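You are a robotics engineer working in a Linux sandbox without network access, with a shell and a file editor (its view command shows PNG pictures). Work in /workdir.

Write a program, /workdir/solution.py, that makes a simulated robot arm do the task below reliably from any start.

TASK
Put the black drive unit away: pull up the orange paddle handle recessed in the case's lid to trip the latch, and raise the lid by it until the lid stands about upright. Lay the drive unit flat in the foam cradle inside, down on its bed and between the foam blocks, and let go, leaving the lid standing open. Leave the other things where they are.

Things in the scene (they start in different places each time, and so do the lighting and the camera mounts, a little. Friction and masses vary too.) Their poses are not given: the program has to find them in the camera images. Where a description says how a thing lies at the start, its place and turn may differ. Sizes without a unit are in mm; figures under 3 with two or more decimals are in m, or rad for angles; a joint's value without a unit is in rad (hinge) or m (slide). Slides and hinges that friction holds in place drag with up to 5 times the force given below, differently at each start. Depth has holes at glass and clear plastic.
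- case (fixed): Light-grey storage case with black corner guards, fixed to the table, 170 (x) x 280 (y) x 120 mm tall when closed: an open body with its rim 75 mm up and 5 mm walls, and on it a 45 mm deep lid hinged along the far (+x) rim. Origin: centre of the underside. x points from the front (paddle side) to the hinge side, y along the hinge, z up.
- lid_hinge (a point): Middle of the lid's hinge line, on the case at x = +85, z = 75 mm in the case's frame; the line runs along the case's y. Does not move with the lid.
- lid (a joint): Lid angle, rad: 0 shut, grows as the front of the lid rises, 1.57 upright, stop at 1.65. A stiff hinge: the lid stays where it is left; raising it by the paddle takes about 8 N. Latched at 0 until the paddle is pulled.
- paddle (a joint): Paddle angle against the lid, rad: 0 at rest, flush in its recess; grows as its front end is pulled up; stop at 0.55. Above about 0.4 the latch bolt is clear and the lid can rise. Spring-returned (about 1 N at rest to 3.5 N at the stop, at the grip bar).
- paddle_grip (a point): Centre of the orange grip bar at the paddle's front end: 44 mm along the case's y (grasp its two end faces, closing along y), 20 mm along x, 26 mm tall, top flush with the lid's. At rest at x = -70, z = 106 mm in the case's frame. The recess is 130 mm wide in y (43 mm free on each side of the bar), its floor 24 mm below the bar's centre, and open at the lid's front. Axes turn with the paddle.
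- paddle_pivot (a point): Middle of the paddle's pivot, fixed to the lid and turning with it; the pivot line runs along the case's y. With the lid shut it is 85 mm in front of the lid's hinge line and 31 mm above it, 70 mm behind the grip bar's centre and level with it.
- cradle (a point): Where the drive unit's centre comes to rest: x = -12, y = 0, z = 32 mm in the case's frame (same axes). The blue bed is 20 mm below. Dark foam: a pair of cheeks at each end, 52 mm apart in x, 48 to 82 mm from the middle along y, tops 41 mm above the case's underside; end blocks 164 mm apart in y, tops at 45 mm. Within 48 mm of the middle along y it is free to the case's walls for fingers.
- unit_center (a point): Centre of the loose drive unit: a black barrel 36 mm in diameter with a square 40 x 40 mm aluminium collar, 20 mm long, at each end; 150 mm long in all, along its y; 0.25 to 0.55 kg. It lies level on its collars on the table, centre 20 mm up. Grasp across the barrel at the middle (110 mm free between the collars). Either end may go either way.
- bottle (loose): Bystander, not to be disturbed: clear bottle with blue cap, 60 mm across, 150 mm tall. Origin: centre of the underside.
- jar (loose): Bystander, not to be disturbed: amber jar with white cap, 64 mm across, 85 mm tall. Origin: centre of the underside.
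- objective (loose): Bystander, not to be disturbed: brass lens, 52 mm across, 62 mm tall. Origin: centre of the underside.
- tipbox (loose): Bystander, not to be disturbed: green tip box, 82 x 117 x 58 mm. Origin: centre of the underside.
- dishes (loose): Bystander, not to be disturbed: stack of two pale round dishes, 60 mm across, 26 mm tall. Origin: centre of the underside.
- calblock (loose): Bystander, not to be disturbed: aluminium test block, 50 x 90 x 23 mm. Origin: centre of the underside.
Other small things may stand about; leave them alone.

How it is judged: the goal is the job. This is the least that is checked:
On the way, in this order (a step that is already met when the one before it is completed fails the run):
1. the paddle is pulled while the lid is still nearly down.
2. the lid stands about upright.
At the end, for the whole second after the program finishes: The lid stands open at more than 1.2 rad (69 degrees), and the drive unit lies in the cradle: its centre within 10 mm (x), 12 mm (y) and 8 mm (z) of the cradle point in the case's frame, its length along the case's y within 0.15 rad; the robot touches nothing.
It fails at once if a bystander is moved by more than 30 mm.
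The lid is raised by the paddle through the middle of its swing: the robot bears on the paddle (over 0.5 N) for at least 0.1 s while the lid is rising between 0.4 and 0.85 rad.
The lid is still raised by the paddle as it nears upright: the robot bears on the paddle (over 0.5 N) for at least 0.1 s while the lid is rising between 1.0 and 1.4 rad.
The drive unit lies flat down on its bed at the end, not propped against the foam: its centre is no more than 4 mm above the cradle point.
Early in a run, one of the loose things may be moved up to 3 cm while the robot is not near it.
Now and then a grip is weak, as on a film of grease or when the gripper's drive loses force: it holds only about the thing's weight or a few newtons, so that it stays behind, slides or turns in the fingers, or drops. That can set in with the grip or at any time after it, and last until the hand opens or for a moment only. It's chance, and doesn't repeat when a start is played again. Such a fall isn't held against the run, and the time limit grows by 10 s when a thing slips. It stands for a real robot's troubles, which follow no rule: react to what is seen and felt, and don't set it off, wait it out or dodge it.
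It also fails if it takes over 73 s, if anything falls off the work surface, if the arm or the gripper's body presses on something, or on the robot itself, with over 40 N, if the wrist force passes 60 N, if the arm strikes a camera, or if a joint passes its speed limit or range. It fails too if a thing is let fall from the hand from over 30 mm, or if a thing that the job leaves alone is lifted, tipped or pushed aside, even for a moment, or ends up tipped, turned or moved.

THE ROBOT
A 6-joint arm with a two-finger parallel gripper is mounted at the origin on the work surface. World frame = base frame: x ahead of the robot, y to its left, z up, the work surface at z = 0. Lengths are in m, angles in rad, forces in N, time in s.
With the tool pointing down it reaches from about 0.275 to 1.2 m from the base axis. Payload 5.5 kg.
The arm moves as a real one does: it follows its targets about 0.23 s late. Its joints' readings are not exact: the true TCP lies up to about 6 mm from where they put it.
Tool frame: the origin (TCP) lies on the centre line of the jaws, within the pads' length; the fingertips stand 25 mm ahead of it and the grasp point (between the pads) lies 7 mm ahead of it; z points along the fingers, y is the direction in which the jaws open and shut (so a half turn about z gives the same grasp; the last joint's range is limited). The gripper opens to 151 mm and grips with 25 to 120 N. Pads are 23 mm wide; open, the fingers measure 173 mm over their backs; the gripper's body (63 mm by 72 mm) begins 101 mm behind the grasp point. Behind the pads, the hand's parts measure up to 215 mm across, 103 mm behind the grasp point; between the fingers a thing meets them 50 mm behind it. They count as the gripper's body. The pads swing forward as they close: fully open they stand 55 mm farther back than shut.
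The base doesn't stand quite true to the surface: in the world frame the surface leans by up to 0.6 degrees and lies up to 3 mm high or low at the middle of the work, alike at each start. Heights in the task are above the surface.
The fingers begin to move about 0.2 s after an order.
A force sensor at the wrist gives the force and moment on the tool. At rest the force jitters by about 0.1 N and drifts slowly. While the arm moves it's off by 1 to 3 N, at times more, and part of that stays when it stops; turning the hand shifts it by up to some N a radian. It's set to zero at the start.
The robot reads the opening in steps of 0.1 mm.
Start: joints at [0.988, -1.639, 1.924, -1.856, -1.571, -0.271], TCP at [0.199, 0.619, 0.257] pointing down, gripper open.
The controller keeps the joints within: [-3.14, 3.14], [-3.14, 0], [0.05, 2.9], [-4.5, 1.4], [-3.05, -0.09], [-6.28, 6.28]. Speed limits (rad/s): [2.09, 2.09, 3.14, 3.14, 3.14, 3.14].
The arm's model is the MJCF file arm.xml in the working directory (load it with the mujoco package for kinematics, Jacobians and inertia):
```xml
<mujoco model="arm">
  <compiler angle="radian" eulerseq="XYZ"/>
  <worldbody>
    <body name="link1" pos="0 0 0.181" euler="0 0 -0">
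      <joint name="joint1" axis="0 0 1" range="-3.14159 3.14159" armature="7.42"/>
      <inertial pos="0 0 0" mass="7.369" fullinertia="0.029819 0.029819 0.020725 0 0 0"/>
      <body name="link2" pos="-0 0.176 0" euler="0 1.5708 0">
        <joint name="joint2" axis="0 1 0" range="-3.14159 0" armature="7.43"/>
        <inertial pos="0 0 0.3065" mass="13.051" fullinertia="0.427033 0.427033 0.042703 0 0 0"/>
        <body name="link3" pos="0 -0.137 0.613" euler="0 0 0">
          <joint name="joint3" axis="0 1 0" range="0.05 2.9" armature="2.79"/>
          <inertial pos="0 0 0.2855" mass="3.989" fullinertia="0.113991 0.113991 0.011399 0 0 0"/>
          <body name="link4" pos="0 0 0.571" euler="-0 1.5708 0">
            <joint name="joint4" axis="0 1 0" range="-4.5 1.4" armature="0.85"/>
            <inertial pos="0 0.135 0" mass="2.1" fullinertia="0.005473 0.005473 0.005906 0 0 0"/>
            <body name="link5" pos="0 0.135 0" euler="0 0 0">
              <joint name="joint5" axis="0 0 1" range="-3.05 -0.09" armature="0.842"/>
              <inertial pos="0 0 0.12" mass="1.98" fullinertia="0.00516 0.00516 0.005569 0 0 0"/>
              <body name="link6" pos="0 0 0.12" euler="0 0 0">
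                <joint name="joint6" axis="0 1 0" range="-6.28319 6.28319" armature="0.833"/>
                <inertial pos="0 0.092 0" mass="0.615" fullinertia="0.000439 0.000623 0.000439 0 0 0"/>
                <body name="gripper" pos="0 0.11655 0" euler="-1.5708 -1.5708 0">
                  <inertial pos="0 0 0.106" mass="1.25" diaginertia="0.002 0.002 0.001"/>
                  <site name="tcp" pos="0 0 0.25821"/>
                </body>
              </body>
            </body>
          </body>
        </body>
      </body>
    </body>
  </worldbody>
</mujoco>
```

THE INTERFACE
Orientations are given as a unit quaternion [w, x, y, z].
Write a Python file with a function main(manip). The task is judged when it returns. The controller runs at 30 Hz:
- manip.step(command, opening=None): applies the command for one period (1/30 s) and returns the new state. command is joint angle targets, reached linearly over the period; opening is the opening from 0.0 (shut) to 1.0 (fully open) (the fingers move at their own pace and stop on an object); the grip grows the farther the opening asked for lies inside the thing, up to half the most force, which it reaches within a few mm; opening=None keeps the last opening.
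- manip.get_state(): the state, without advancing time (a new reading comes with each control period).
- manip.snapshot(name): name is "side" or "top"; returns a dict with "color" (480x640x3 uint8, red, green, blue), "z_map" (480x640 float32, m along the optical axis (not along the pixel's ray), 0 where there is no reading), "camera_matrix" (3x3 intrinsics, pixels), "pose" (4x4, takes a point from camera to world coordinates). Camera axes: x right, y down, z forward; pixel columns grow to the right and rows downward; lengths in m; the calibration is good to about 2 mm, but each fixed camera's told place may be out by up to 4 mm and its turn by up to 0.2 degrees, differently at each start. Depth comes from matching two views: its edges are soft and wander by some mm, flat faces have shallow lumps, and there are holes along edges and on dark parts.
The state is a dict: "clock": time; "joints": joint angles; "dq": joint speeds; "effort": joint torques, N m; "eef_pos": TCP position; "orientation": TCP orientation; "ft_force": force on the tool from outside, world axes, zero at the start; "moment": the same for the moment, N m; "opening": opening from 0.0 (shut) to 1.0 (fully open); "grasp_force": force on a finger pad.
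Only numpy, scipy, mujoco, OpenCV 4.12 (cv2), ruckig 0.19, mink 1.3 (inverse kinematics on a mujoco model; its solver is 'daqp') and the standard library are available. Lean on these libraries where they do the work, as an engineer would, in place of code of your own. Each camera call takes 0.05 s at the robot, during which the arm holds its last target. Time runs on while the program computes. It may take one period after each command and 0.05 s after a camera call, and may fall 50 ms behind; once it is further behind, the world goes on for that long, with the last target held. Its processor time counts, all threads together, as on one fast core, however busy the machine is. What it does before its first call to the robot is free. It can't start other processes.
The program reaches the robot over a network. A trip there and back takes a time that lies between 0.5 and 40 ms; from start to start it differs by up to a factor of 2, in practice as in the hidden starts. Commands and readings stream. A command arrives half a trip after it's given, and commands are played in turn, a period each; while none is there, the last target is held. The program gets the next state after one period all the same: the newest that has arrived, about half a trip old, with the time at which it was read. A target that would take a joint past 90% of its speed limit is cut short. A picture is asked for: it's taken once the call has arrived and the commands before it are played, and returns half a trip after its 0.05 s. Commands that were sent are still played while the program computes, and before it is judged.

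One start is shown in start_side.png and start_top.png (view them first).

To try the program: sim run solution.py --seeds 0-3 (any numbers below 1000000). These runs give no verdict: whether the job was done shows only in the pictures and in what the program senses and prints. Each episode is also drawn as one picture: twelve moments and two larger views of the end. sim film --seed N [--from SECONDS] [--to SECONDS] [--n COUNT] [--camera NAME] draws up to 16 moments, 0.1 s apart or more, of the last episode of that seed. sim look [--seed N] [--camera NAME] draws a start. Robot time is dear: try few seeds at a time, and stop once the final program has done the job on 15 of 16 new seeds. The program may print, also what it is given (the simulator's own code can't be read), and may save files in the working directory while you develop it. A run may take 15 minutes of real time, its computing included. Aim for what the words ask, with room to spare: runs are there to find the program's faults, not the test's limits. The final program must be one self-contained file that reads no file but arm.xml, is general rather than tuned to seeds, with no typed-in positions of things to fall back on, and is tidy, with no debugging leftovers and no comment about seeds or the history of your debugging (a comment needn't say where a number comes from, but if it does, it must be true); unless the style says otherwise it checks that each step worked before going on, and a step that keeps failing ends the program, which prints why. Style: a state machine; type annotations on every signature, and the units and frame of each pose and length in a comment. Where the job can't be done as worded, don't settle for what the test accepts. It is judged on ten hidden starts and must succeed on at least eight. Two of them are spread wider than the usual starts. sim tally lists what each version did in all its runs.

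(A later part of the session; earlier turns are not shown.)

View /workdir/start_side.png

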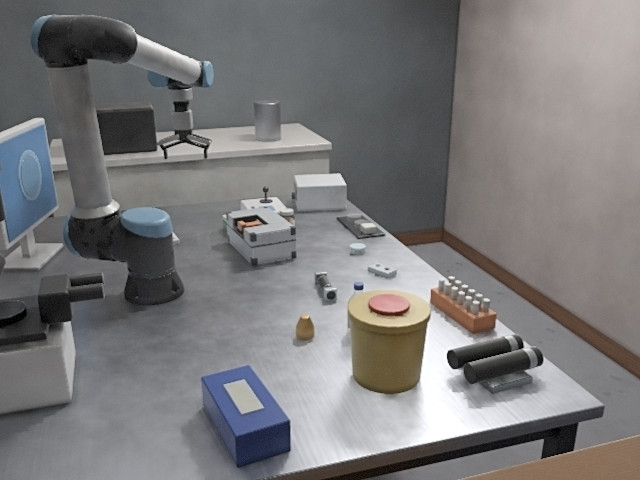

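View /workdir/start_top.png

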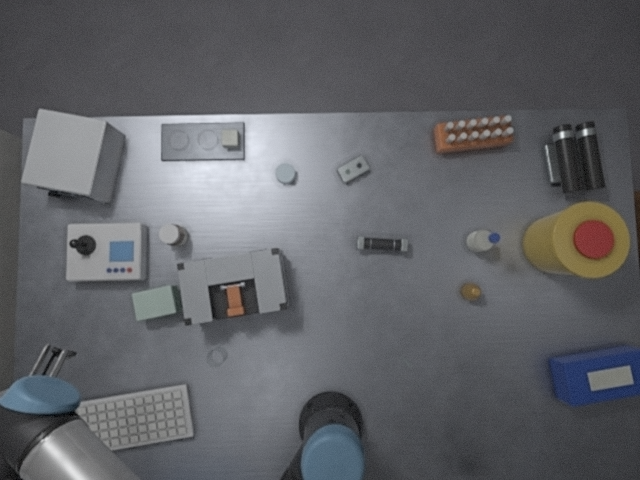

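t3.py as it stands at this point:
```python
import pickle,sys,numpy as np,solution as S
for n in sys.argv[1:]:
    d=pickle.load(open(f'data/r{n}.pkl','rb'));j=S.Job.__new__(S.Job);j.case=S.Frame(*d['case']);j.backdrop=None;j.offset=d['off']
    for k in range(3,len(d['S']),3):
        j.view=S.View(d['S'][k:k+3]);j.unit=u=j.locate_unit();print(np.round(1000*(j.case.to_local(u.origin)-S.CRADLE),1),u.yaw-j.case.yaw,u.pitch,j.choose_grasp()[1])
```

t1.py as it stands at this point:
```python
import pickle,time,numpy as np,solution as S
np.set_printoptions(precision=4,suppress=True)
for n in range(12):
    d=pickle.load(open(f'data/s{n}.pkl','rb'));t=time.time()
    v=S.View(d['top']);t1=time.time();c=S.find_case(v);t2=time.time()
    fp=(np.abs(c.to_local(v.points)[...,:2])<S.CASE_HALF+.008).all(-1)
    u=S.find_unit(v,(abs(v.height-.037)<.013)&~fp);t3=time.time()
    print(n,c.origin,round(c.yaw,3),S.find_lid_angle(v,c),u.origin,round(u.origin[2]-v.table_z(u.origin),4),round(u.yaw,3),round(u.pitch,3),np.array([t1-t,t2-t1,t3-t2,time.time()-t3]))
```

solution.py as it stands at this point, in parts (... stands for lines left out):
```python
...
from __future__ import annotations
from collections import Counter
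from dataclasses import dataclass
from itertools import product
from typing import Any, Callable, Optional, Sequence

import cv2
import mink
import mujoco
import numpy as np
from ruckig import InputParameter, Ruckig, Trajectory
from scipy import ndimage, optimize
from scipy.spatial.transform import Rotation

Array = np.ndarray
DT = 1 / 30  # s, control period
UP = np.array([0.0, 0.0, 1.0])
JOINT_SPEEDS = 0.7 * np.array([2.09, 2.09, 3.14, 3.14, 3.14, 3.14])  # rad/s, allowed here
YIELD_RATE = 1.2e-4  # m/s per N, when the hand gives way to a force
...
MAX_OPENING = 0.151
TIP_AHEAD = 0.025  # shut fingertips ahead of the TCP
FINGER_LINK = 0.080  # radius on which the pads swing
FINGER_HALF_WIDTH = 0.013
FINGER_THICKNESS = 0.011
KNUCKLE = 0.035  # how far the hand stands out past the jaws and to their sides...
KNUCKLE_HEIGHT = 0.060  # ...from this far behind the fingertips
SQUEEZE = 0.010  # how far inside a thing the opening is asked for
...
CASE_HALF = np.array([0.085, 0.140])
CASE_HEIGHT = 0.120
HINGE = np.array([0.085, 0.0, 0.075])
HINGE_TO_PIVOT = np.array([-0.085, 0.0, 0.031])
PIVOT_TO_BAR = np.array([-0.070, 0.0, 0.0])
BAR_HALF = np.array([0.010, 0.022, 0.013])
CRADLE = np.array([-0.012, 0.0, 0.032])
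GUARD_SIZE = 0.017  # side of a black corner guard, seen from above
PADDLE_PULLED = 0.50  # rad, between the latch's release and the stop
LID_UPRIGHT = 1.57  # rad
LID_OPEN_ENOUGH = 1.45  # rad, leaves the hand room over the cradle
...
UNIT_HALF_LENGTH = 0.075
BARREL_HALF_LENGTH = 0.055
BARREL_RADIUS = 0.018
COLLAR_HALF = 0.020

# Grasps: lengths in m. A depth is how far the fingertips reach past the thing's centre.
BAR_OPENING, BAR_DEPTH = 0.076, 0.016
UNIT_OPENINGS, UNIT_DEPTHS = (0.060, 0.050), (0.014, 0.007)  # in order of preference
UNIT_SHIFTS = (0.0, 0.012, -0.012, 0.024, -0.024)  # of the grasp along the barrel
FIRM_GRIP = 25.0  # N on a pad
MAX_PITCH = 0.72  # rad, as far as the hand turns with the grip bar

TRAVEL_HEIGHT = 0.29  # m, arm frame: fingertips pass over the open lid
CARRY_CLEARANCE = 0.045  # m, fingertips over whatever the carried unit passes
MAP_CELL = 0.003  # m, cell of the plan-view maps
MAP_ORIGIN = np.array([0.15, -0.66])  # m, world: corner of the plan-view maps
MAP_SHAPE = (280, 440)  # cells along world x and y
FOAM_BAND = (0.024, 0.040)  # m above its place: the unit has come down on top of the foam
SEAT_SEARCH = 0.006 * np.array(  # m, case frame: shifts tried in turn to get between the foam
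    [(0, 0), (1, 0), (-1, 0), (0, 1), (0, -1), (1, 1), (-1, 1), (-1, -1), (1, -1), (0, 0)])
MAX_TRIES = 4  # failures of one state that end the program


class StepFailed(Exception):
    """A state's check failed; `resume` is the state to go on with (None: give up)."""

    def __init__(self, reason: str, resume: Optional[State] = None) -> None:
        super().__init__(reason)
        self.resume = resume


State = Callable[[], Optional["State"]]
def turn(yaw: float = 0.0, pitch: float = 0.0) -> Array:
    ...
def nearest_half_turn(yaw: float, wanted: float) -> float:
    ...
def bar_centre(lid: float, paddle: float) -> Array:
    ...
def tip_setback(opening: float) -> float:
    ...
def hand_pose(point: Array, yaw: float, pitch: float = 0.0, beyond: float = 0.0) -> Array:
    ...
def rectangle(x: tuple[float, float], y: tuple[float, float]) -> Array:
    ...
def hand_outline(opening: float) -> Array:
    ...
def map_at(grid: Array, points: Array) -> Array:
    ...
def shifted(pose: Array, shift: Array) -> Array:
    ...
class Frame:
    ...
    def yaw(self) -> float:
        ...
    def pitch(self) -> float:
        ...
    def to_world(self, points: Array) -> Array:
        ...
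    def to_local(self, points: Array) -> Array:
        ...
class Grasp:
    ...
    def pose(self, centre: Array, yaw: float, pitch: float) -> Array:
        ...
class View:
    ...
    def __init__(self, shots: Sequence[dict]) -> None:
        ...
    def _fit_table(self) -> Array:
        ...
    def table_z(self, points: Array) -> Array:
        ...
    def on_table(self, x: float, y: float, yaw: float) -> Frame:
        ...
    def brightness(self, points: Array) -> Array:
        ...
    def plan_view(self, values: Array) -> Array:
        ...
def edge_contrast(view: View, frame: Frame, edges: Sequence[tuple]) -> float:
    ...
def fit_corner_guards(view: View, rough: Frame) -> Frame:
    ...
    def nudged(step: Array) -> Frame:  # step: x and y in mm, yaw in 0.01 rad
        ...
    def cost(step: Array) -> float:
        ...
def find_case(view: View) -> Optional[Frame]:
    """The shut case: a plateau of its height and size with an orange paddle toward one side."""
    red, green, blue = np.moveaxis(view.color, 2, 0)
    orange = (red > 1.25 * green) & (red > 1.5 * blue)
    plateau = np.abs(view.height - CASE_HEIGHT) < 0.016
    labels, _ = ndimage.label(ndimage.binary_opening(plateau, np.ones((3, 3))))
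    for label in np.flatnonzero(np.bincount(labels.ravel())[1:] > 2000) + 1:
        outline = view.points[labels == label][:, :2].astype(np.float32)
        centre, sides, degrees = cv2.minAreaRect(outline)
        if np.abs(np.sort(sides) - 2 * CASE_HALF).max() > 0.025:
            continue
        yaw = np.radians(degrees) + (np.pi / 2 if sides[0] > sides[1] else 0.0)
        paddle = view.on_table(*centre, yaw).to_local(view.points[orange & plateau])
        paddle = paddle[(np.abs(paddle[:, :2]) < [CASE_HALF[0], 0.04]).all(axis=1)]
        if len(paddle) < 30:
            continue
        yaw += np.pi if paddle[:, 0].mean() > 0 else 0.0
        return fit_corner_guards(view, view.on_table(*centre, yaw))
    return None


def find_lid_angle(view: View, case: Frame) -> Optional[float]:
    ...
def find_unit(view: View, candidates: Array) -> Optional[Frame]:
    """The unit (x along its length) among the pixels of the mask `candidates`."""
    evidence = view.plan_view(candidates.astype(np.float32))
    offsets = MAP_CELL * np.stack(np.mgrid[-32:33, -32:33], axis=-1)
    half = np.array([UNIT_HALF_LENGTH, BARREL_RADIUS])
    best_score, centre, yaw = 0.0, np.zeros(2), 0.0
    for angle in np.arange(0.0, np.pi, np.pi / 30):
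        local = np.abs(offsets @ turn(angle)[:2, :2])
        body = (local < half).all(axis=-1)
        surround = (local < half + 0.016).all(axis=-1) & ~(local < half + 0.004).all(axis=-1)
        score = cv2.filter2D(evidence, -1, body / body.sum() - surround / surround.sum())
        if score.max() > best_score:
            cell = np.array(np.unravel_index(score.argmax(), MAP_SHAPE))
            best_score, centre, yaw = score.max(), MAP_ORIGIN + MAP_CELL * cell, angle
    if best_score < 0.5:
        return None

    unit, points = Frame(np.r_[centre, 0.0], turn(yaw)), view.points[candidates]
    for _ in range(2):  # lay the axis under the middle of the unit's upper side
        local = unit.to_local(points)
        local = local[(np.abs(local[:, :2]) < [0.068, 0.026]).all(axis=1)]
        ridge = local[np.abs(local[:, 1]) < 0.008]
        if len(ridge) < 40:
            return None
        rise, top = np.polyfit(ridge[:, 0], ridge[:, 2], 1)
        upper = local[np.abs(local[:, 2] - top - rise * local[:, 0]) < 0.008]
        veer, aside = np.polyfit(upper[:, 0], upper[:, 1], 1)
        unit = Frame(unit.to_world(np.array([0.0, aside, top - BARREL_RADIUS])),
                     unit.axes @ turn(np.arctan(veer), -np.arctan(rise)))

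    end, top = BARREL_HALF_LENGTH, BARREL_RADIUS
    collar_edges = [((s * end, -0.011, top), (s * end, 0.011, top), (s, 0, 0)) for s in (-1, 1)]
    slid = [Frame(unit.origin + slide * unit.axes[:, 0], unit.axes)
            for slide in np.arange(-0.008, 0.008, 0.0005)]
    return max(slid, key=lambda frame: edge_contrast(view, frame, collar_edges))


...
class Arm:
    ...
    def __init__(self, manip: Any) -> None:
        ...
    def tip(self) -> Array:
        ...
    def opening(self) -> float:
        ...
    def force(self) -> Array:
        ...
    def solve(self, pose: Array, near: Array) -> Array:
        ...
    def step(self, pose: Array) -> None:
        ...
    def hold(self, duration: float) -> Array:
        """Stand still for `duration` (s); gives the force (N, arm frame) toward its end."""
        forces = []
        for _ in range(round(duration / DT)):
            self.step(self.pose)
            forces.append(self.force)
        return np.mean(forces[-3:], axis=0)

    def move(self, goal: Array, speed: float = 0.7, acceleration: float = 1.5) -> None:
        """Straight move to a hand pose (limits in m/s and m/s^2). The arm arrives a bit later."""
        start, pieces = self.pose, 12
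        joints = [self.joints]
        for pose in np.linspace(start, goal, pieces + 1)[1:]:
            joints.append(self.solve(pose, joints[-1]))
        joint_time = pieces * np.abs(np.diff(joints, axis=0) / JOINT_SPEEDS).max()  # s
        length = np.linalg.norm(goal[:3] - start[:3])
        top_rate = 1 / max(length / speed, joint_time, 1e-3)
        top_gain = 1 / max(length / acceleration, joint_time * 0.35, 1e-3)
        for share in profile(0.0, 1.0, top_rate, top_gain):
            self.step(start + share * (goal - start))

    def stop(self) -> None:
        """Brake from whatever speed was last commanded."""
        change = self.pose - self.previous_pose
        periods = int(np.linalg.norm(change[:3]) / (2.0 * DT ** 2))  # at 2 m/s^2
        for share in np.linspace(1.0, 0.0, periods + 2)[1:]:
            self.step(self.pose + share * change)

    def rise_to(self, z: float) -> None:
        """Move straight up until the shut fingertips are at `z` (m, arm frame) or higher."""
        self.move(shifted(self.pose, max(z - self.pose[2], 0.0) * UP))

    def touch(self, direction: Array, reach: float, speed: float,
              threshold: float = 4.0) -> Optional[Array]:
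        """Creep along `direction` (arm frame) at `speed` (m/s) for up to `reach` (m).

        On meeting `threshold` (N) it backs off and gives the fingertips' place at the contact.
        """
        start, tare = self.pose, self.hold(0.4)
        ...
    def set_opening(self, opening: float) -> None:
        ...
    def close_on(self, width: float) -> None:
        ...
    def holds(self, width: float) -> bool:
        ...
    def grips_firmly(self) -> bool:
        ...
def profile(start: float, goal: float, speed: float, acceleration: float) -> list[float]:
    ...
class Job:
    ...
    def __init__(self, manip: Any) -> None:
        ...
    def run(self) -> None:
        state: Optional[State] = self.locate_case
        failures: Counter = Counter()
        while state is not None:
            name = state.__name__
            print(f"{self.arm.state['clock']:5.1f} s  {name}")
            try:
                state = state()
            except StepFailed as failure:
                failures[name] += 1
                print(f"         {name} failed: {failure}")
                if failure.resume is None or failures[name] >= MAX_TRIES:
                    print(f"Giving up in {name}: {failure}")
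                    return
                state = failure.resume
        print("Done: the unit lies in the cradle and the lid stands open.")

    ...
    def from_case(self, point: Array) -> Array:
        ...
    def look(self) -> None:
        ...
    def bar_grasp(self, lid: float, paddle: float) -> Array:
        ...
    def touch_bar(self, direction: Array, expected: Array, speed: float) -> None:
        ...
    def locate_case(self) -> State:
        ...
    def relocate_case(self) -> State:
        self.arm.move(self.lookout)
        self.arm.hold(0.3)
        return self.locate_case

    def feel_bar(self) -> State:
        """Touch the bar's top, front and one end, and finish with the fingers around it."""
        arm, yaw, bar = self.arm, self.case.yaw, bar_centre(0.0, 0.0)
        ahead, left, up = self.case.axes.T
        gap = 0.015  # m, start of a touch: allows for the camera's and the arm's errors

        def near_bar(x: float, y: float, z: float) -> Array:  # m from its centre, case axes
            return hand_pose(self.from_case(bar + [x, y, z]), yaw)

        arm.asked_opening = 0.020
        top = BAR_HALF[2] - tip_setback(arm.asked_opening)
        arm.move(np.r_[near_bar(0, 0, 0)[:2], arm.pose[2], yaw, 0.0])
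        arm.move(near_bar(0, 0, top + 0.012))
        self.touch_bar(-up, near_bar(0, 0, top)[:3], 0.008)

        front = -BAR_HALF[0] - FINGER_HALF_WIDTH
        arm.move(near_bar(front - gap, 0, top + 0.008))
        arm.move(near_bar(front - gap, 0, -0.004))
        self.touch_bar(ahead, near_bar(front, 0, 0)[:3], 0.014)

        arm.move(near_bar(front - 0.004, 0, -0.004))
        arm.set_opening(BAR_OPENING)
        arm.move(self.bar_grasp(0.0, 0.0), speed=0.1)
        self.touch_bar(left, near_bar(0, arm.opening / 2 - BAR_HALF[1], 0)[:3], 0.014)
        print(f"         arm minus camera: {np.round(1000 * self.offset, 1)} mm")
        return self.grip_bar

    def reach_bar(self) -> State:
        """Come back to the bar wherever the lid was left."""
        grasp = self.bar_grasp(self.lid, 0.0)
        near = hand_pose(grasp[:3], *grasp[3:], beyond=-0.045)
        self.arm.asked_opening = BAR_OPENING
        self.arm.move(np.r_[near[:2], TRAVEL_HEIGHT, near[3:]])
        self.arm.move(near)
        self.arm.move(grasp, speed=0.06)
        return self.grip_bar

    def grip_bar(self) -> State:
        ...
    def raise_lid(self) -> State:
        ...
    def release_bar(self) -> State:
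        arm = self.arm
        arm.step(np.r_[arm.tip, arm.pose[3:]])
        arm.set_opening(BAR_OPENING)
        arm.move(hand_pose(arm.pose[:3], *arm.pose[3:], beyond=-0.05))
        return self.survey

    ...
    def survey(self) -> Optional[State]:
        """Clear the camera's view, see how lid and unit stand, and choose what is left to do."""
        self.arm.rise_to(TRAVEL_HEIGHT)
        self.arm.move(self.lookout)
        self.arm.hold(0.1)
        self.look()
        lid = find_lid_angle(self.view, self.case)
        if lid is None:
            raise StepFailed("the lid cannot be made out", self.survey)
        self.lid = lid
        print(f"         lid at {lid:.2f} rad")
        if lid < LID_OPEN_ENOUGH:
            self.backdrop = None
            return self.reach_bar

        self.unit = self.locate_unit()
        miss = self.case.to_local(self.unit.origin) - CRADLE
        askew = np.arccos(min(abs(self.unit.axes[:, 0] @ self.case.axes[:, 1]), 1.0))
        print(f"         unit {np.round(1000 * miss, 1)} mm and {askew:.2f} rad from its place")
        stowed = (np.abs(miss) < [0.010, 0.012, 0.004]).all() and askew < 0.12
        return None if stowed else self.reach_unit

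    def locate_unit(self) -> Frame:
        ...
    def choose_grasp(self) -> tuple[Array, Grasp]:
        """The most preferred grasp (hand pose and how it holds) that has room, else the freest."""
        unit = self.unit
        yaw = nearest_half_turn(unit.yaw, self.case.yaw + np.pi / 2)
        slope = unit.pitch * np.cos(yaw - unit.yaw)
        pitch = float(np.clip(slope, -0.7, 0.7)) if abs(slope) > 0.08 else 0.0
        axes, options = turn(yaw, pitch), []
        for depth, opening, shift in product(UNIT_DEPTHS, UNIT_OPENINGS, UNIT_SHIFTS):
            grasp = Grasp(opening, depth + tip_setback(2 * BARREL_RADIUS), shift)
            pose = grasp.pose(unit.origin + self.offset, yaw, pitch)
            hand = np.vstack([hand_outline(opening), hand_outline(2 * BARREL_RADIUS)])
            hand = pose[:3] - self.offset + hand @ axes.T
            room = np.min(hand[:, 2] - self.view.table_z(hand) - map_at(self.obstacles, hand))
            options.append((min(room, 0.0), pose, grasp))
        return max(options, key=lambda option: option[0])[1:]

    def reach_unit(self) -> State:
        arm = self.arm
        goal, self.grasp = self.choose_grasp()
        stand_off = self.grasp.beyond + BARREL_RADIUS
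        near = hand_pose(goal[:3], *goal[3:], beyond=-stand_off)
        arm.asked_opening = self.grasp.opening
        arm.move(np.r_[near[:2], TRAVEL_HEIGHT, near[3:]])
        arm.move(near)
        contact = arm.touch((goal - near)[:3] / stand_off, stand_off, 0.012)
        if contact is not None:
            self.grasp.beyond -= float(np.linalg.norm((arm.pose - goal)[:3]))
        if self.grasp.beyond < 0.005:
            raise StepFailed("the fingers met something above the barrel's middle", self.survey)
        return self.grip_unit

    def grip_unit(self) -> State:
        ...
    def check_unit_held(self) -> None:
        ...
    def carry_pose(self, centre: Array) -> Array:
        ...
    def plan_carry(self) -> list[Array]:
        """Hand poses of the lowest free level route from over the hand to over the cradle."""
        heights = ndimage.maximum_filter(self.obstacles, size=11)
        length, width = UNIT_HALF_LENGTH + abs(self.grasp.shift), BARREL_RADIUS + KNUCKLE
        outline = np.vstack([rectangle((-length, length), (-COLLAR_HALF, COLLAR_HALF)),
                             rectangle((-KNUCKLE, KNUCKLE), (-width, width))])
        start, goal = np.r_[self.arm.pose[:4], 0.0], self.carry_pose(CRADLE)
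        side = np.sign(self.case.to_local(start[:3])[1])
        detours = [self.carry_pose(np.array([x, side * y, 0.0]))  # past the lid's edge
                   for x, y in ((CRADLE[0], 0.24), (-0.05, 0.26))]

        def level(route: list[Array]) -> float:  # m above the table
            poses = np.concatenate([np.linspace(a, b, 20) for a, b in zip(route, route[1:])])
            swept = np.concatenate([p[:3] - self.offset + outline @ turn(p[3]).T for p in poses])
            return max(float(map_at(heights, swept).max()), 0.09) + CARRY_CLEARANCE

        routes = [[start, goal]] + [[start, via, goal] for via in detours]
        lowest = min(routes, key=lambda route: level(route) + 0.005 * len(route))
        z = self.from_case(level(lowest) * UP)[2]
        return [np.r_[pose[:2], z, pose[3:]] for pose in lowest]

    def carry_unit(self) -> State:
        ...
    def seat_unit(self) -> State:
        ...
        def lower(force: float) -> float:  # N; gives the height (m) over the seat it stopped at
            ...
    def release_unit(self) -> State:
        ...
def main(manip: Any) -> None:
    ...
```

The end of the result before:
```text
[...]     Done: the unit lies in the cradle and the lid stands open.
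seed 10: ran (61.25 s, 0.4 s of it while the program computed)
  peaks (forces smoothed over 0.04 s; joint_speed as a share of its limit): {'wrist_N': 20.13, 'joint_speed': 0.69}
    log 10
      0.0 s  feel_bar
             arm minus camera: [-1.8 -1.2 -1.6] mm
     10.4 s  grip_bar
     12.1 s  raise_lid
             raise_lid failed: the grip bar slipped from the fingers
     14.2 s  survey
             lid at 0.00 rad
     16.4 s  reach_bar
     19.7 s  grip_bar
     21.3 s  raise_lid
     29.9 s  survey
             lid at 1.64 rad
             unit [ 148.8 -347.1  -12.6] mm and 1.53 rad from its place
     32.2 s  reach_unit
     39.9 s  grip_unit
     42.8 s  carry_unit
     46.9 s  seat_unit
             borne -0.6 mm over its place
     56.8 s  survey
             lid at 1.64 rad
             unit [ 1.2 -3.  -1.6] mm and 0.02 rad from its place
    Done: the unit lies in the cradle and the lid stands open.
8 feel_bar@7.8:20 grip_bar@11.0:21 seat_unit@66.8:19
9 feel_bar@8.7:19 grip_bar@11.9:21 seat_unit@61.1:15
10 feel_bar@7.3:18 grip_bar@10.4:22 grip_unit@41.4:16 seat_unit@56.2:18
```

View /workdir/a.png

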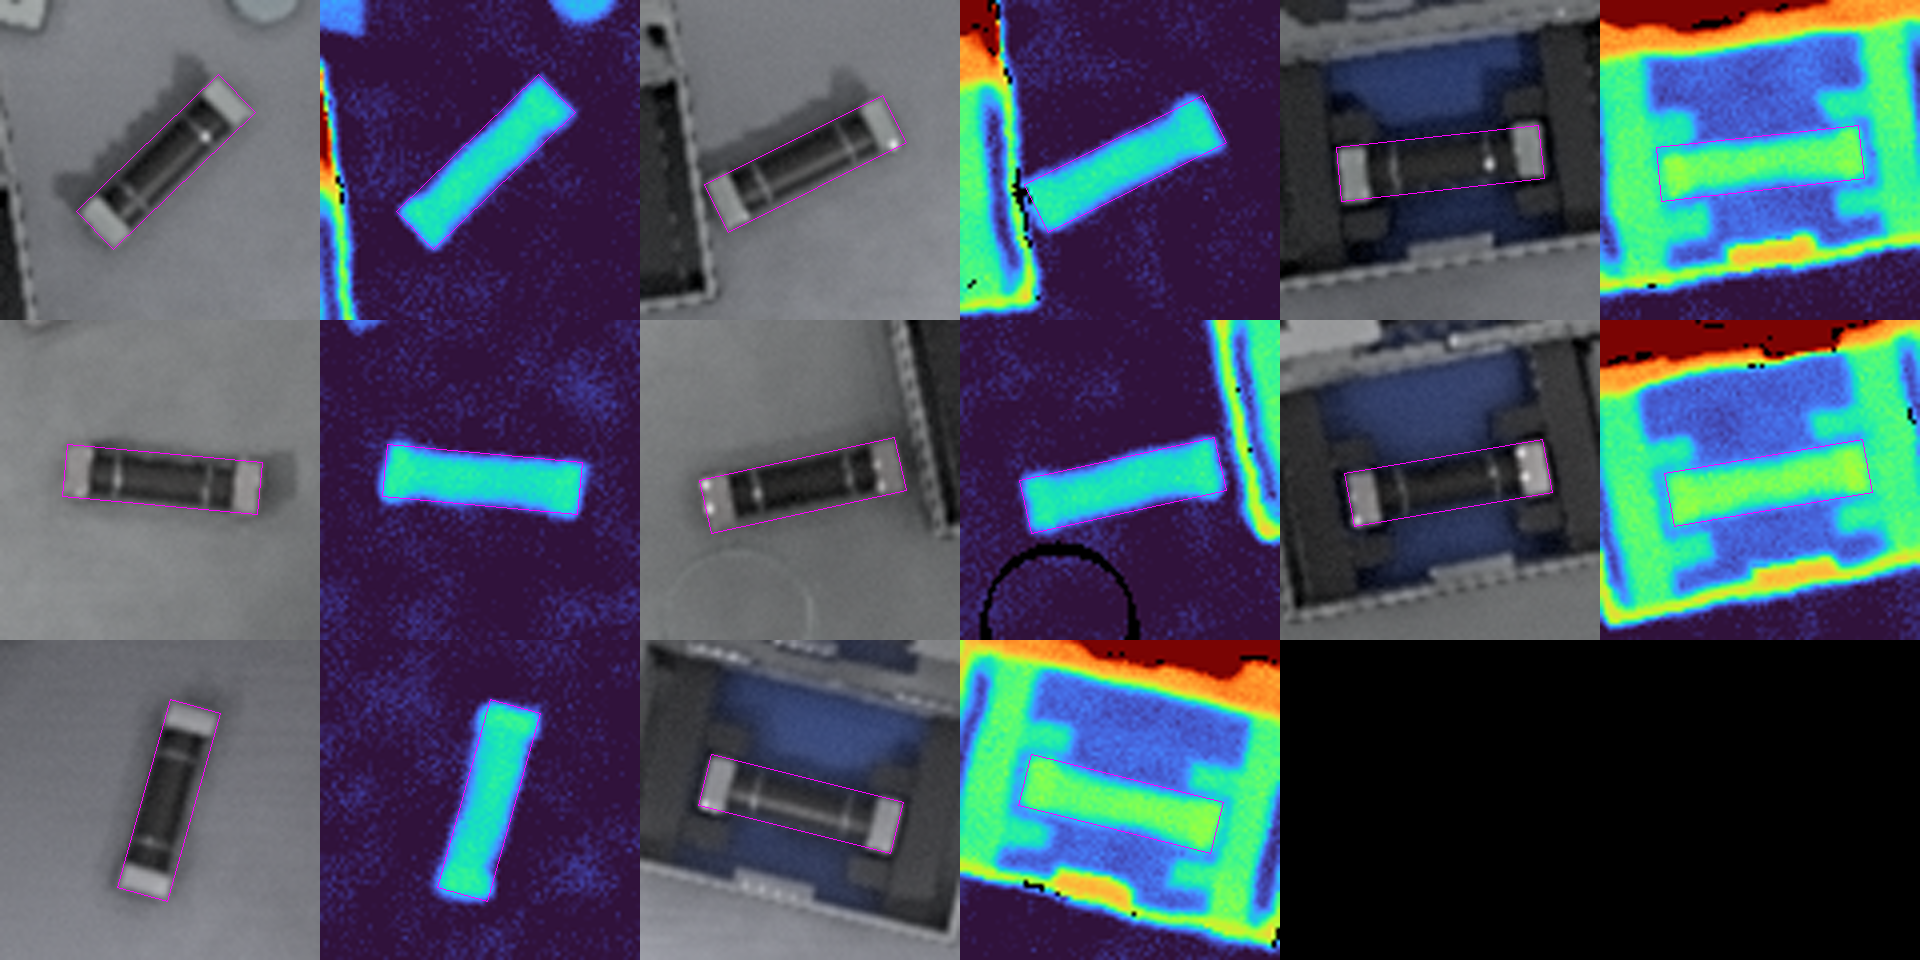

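```bash
cd /workdir; python - <<'E'
s=open('solution.py').read()
a=s.index('    def move(');b=s.index('    def stop(')
s=s[:a]+'''    def move(self, goal: Array, speed: float = 0.7, acceleration: float = 1.5) -> None:
        """Straight move to a hand pose (limits in m/s and m/s^2). The arm arrives a bit later."""
        self.follow(np.linspace(self.pose, goal, 13), speed, acceleration)

    def swing_to(self, goal: Array) -> None:
        """Move to a hand pose on an arc round the base, which a straight move may pass too near."""
        poses = np.linspace(self.pose, goal, 13)
        ends = poses[[0, -1], 0] + 1j * poses[[0, -1], 1]
        arc = np.linspace(*np.abs(ends), len(poses)) * np.exp(
            1j * np.linspace(*np.angle(ends), len(poses)))
        self.follow(np.c_[arc.real, arc.imag, poses[:, 2:]], speed=0.8, acceleration=1.5)

    def follow(self, poses: Array, speed: float, acceleration: float) -> None:
        """Run through evenly spaced hand poses within m/s, m/s^2 and the joints' speeds."""
        joints = [self.joints]
        for pose in poses[1:]:
            joints.append(self.solve(pose, joints[-1]))
        joint_time = (len(poses) - 1) * np.abs(np.diff(joints, axis=0) / JOINT_SPEEDS).max()  # s
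        length = np.linalg.norm(np.diff(poses[:, :3], axis=0), axis=1).sum()  # m
        top_rate = 1 / max(length / speed, joint_time, 1e-3)
        top_gain = 1 / max(length / acceleration, joint_time * 0.35, 1e-3)
        path = interpolate.CubicSpline(np.linspace(0.0, 1.0, len(poses)), poses)
        for share in profile(0.0, 1.0, top_rate, top_gain):
            self.step(path(share))

'''+s[b:]
s=s.replace("import ndimage, optimize","import interpolate, ndimage, optimize")
s=s.replace("arm.move(self.lookout)","arm.swing_to(self.lookout)")
s=s.replace("arm.move(np.r_[near[:2], TRAVEL_HEIGHT","arm.swing_to(np.r_[near[:2], TRAVEL_HEIGHT")
s=s.replace("arm.move(np.r_[near_bar(0, 0, 0)[:2]","arm.swing_to(np.r_[near_bar(0, 0, 0)[:2]")
s=s.replace('''    labels, _ = ndimage.label(ndimage.binary_opening(plateau, np.ones((3, 3))))
''','''    solid = cv2.morphologyEx(plateau.astype(np.uint8), cv2.MORPH_CLOSE, np.ones((3, 3), np.uint8))
    broad = cv2.morphologyEx(solid, cv2.MORPH_OPEN,  # sheds a neighbour that touches it
                             cv2.getStructuringElement(cv2.MORPH_ELLIPSE, (13, 13)))
    labels, _ = ndimage.label(broad)
''').replace("view.points[labels == label]","view.points[(labels == label) & plateau]")
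s=s.replace('''    return max(slid, key=lambda frame: edge_contrast(view, frame, collar_edges))''','''    return slid[np.argmax([edge_contrast(view, frame, collar_edges) for frame in slid])]''')
s=s.replace('''        axes, options = turn(yaw, pitch), []''','''        axes, options, rooms = turn(yaw, pitch), [], []''')
s=s.replace('''            room = np.min(hand[:, 2] - self.view.table_z(hand) - map_at(self.obstacles, hand))
            options.append((min(room, 0.0), pose, grasp))
        return max(options, key=lambda option: option[0])[1:]''','''            options.append((pose, grasp))
            rooms.append(min(hand[:, 2] - self.view.table_z(hand) - map_at(self.obstacles, hand)))
        return options[np.argmax(np.minimum(rooms, 0.0))]''')
s=s.replace('''        lowest = min(routes, key=lambda route: level(route) + 0.005 * len(route))
''','''        lowest = routes[np.argmin([level(route) + 0.005 * len(route) for route in routes])]
''')
s=s.replace('''                failures[name] += 1
''','''                failures[str(failure)] += 1
''').replace("failure.resume is None or failures[name] >= MAX_TRIES","failures[str(failure)] >= MAX_TRIES")
s=s.replace("MAX_TRIES = 4  # failures of one state that end the program","MAX_TRIES = 4  # the same failure this often ends the program")
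s=s.replace('''"""A state's check failed; `resume` is the state to go on with (None: give up)."""''','''"""A state's check failed; `resume` is the state to go on with."""''').replace("resume: Optional[State] = None","resume: State")
s=s.replace('''            self.backdrop = None
            return self.reach_bar

        self.unit''','''            self.backdrop = None
            raise StepFailed("the lid is not upright", self.reach_bar)

        handled = self.backdrop is not None
        self.unit''')
s=s.replace('''        stowed = (np.abs(miss) < [0.010, 0.012, 0.004]).all() and askew < 0.12
        return None if stowed else self.reach_unit''','''        if (np.abs(miss[:2]) < [0.010, 0.012]).all() and miss[2] < 0.003 and askew < 0.12:
            return None
        if handled:
            raise StepFailed("the unit does not lie in the cradle", self.reach_unit)
        return self.reach_unit''')
open('solution.py','w').write(s)
E
python t1.py | cut -c1-90; cat > t5.py <<'E'
import numpy as np,solution as S,itertools,pickle,cv2
q0=np.array([0.988,-1.639,1.924,-1.856,-1.571,-0.271])
class M:
    def __init__(s): s.Q=[q0]
    def get_state(s): return dict(joints=q0,eef_pos=np.array([.1994,.6187,.257]),orientation=np.array([0,.80832,.58874,0]),opening=1.)
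    def step(s,q,o): s.Q.append(q);return s.get_state()
for x,y,yaw in [(.36,-.12,-.4),(.36,.12,.4),(.36,-.35,.5),(.66,.3,.45),(.66,-.32,-.45),(.72,.33,.45),(.72,-.33,-.5),(.72,-.33,.5)]:
    m=M();j=S.Job(m);j.case=S.Frame(np.array([x,y,0]),S.turn(yaw));a=j.arm
    g=j.bar_grasp(0,0);a.swing_to(np.r_[g[:2],.23,g[3:]]);a.move(S.shifted(g,-.04*j.case.axes[:,0]));a.move(g)
    for p in S.profile(0,.5,.4,1):a.step(j.bar_grasp(0,p))
    for l in S.profile(0,1.57,.34,.6):a.step(j.bar_grasp(l,.5))
    a.move(S.hand_pose(a.pose[:3],*a.pose[3:],beyond=-.05));a.rise_to(.29);a.swing_to(j.lookout)
    Q=np.array(m.Q);print(x,y,yaw,'elbow',Q[:,2].min().round(2),Q[:,2].max().round(2),'q2',Q[:,1].min().round(2),'speed',(abs(np.diff(Q,axis=0))*30/S.JOINT_SPEEDS*.7).max().round(2))
for n in range(12):
    d=pickle.load(open(f'data/s{n}.pkl','rb'));v=S.View(d['top']);c=S.find_case(v)
    fp=(np.abs(c.to_local(v.points)[...,:2])<S.CASE_HALF+.008).all(-1);cand=(abs(v.height-.037)<.013)&~fp
    B=[];f=cv2.filter2D
    def g(*a): r=f(*a);B.append(r.max());return r
    cv2.filter2D=g;u=S.find_unit(v,cand);a=max(B);B.clear()
    S.find_unit(v,cand&~(np.linalg.norm(v.points-u.origin,axis=-1)<.1));cv2.filter2D=f;print(round(a,2),round(max(B),2),end=' | ')
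E
python t5.py
```

```text
0 [ 0.5005  0.2415 -0.0013] -0.292 0.0 [ 0.4906 -0.1104  0.0181] 0.0191 0.831 0.012 [0.033
1 [ 0.5846 -0.1551 -0.0006] 0.271 0.0 [0.5965 0.2145 0.0193] 0.0193 -0.049 -0.011 [0.0199 
2 [ 0.5724 -0.1836  0.0024] 0.051 0.0 [0.5726 0.1783 0.0198] 0.019 2.325 0.002 [0.0235 0.0
3 [ 0.5082  0.1946 -0.0014] -0.246 0.0 [ 0.6195 -0.1181  0.0177] 0.0187 0.068 0.01 [0.0156
4 [ 0.4687  0.2712 -0.0034] -0.256 0.0 [ 0.5633 -0.1039  0.0153] 0.0183 2.515 0.001 [0.017
5 [ 0.4929 -0.2282  0.0044] -0.132 0.0 [0.5157 0.2485 0.0224] 0.0189 2.637 -0.002 [0.0151 
6 [0.4556 0.2295 0.003 ] -0.073 0.0 [ 0.4921 -0.063   0.0231] 0.0186 1.912 0.028 [0.0149 0
7 [0.4774 0.1882 0.0013] 0.17 0.0 [ 0.5876 -0.0507  0.0201] 0.0188 2.352 0.016 [0.0179 0.0
8 [ 0.5626 -0.2377 -0.0013] -0.163 0.005 [0.5229 0.2638 0.0172] 0.0199 2.983 0.01 [0.015  
9 [ 0.4288 -0.2514  0.0021] 0.164 0.0 [0.6053 0.0481 0.0199] 0.0192 1.463 -0.021 [0.0161 0
10 [ 0.5286  0.1269 -0.0033] -0.214 0.0 [ 0.5823 -0.2207  0.0159] 0.0195 2.892 -0.006 [0.0
11 [ 0.4843  0.2566 -0.0004] -0.282 0.0 [ 0.3805 -0.205   0.0209] 0.0191 -0.069 0.011 [0.0
0.36 -0.12 -0.4 elbow 1.53 2.6 q2 -2.47 speed 0.65
0.36 0.12 0.4 elbow 1.53 2.6 q2 -2.47 speed 0.61
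0.36 -0.35 0.5 elbow 1.58 2.37 q2 -1.94 speed 0.7
0.66 0.3 0.45 elbow 0.39 2.16 q2 -1.66 speed 0.59
0.66 -0.32 -0.45 elbow 0.31 2.14 q2 -1.66 speed 0.58
0.72 0.33 0.45 elbow 0.05 2.04 q2 -1.66 speed 1.98
0.72 -0.33 -0.5 elbow 0.05 2.04 q2 -1.66 speed 1.9
0.72 -0.33 0.5 elbow 0.76 1.95 q2 -1.66 speed 0.53
0.88 0.57 | 0.92 0.59 | 0.88 0.51 | 0.88 0.61 | 0.83 0.64 | 0.86 0.58 | 0.86 0.63 | 0.84 0.54 | 0.87 0.54 | 0.87 0.65 | 0.88 0.54 | 0.88 0.47 |
```

```bash
cd /workdir; python - <<'E'
s=open('solution.py').read()
s=s.replace("MAX_PITCH = 0.72","MAX_PITCH = 0.62")
s=s.replace('''        arm.move(hand_pose(arm.pose[:3], *arm.pose[3:], beyond=-0.05))
''','')
s=s.replace('''    evidence = view.plan_view(candidates.astype(np.float32))''','''    colourless = np.ptp(view.color, axis=2) < 0.25 * view.grey + 10
    evidence = view.plan_view((candidates & colourless).astype(np.float32))''')
open('solution.py','w').write(s)
s=open('t5.py').read()
s=s.replace("a.move(S.hand_pose(a.pose[:3],*a.pose[3:],beyond=-.05));","")
s=s.replace("    S.find_unit(v,cand&~","    w=S.find_unit(v,cand&~").replace("end=' | '","w and w.origin.round(2),[round(S.edge_contrast(v,x,[((s*.055,-.011,.018),(s*.055,.011,.018),(s,0,0)) for s in(-1,1)])) for x in (u,w) if x]")
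open('t5.py','w').write(s)
E
python t5.py; python t3.py 7 8 9 10 | cut -c1-60
```

```text
0.36 -0.12 -0.4 elbow 1.64 2.6 q2 -2.47 speed 0.65
0.36 0.12 0.4 elbow 1.65 2.6 q2 -2.47 speed 0.61
0.36 -0.35 0.5 elbow 1.65 2.37 q2 -1.94 speed 0.7
0.66 0.3 0.45 elbow 0.74 2.16 q2 -1.66 speed 0.59
0.66 -0.32 -0.45 elbow 0.7 2.14 q2 -1.66 speed 0.58
0.72 0.33 0.45 elbow 0.35 2.04 q2 -1.66 speed 0.54
0.72 -0.33 -0.5 elbow 0.35 2.04 q2 -1.66 speed 0.55
0.72 -0.33 0.5 elbow 0.95 1.95 q2 -1.66 speed 0.53
0.88 0.59 [0.54 0.56 0.03] [59, 1]
0.92 0.63 [0.51 0.57 0.03] [54, 2]
0.88 0.52 [0.56 0.62 0.03] [66, 1]
0.88 0.61 [0.54 0.57 0.03] [34, -1]
0.83 0.64 [0.58 0.61 0.03] [84, 1]
0.86 0.59 [0.54 0.57 0.03] [82, 0]
0.86 0.62 [0.53 0.56 0.03] [49, 0]
0.84 0.54 [0.54 0.56 0.03] [56, 0]
0.87 0.56 [0.5  0.56 0.03] [77, 1]
0.87 0.64 [0.54 0.57 0.03] [54, 0]
0.88 0.6 [0.54 0.56 0.02] [58, 1]
0.88 0.46 None [80]
[-121.1  478.3  -12.7] 3.1250301864806933 0.0069233553601367
[-121.2  479.2  -12.3] 3.1303550577553763 0.0109465692938694
[-11.8  31.2  17. ] 1.6708597546833945 -0.226215371818002 Gr
[-1.1  1.9  0.4] 1.5386094773274475 0.024154207951196573 Gra
[  95.  -254.   -12.3] 2.1810472398059813 0.0083316132692626
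[  95.1 -254.   -12.8] 2.1923352417534807 0.0012928666244901
[  15.7 -220.   -12.8] 1.8914956808208705 -0.027612627835522
[ 0.6  2.3 -2.4] 1.534794287088372 -0.012603475137537463 Gra
[254.7 270.8 -13. ] 1.2915955298922683 -0.01244652002644431 
[-19.8 230.2 -12.7] 1.5945295826029173 0.005112374229337853 
[ 1.6  0.2 -0.5] 1.5508970036331742 0.017007046262869162 Gra
[ 149.3 -347.   -12.8] 3.093854084349321 0.00165930957991874
[ 148.8 -347.1  -12.7] 3.1037437159589767 0.0052829337688317
[123.7  66.9 176.3] 1.4001108132344404 -0.30283977285655733
```

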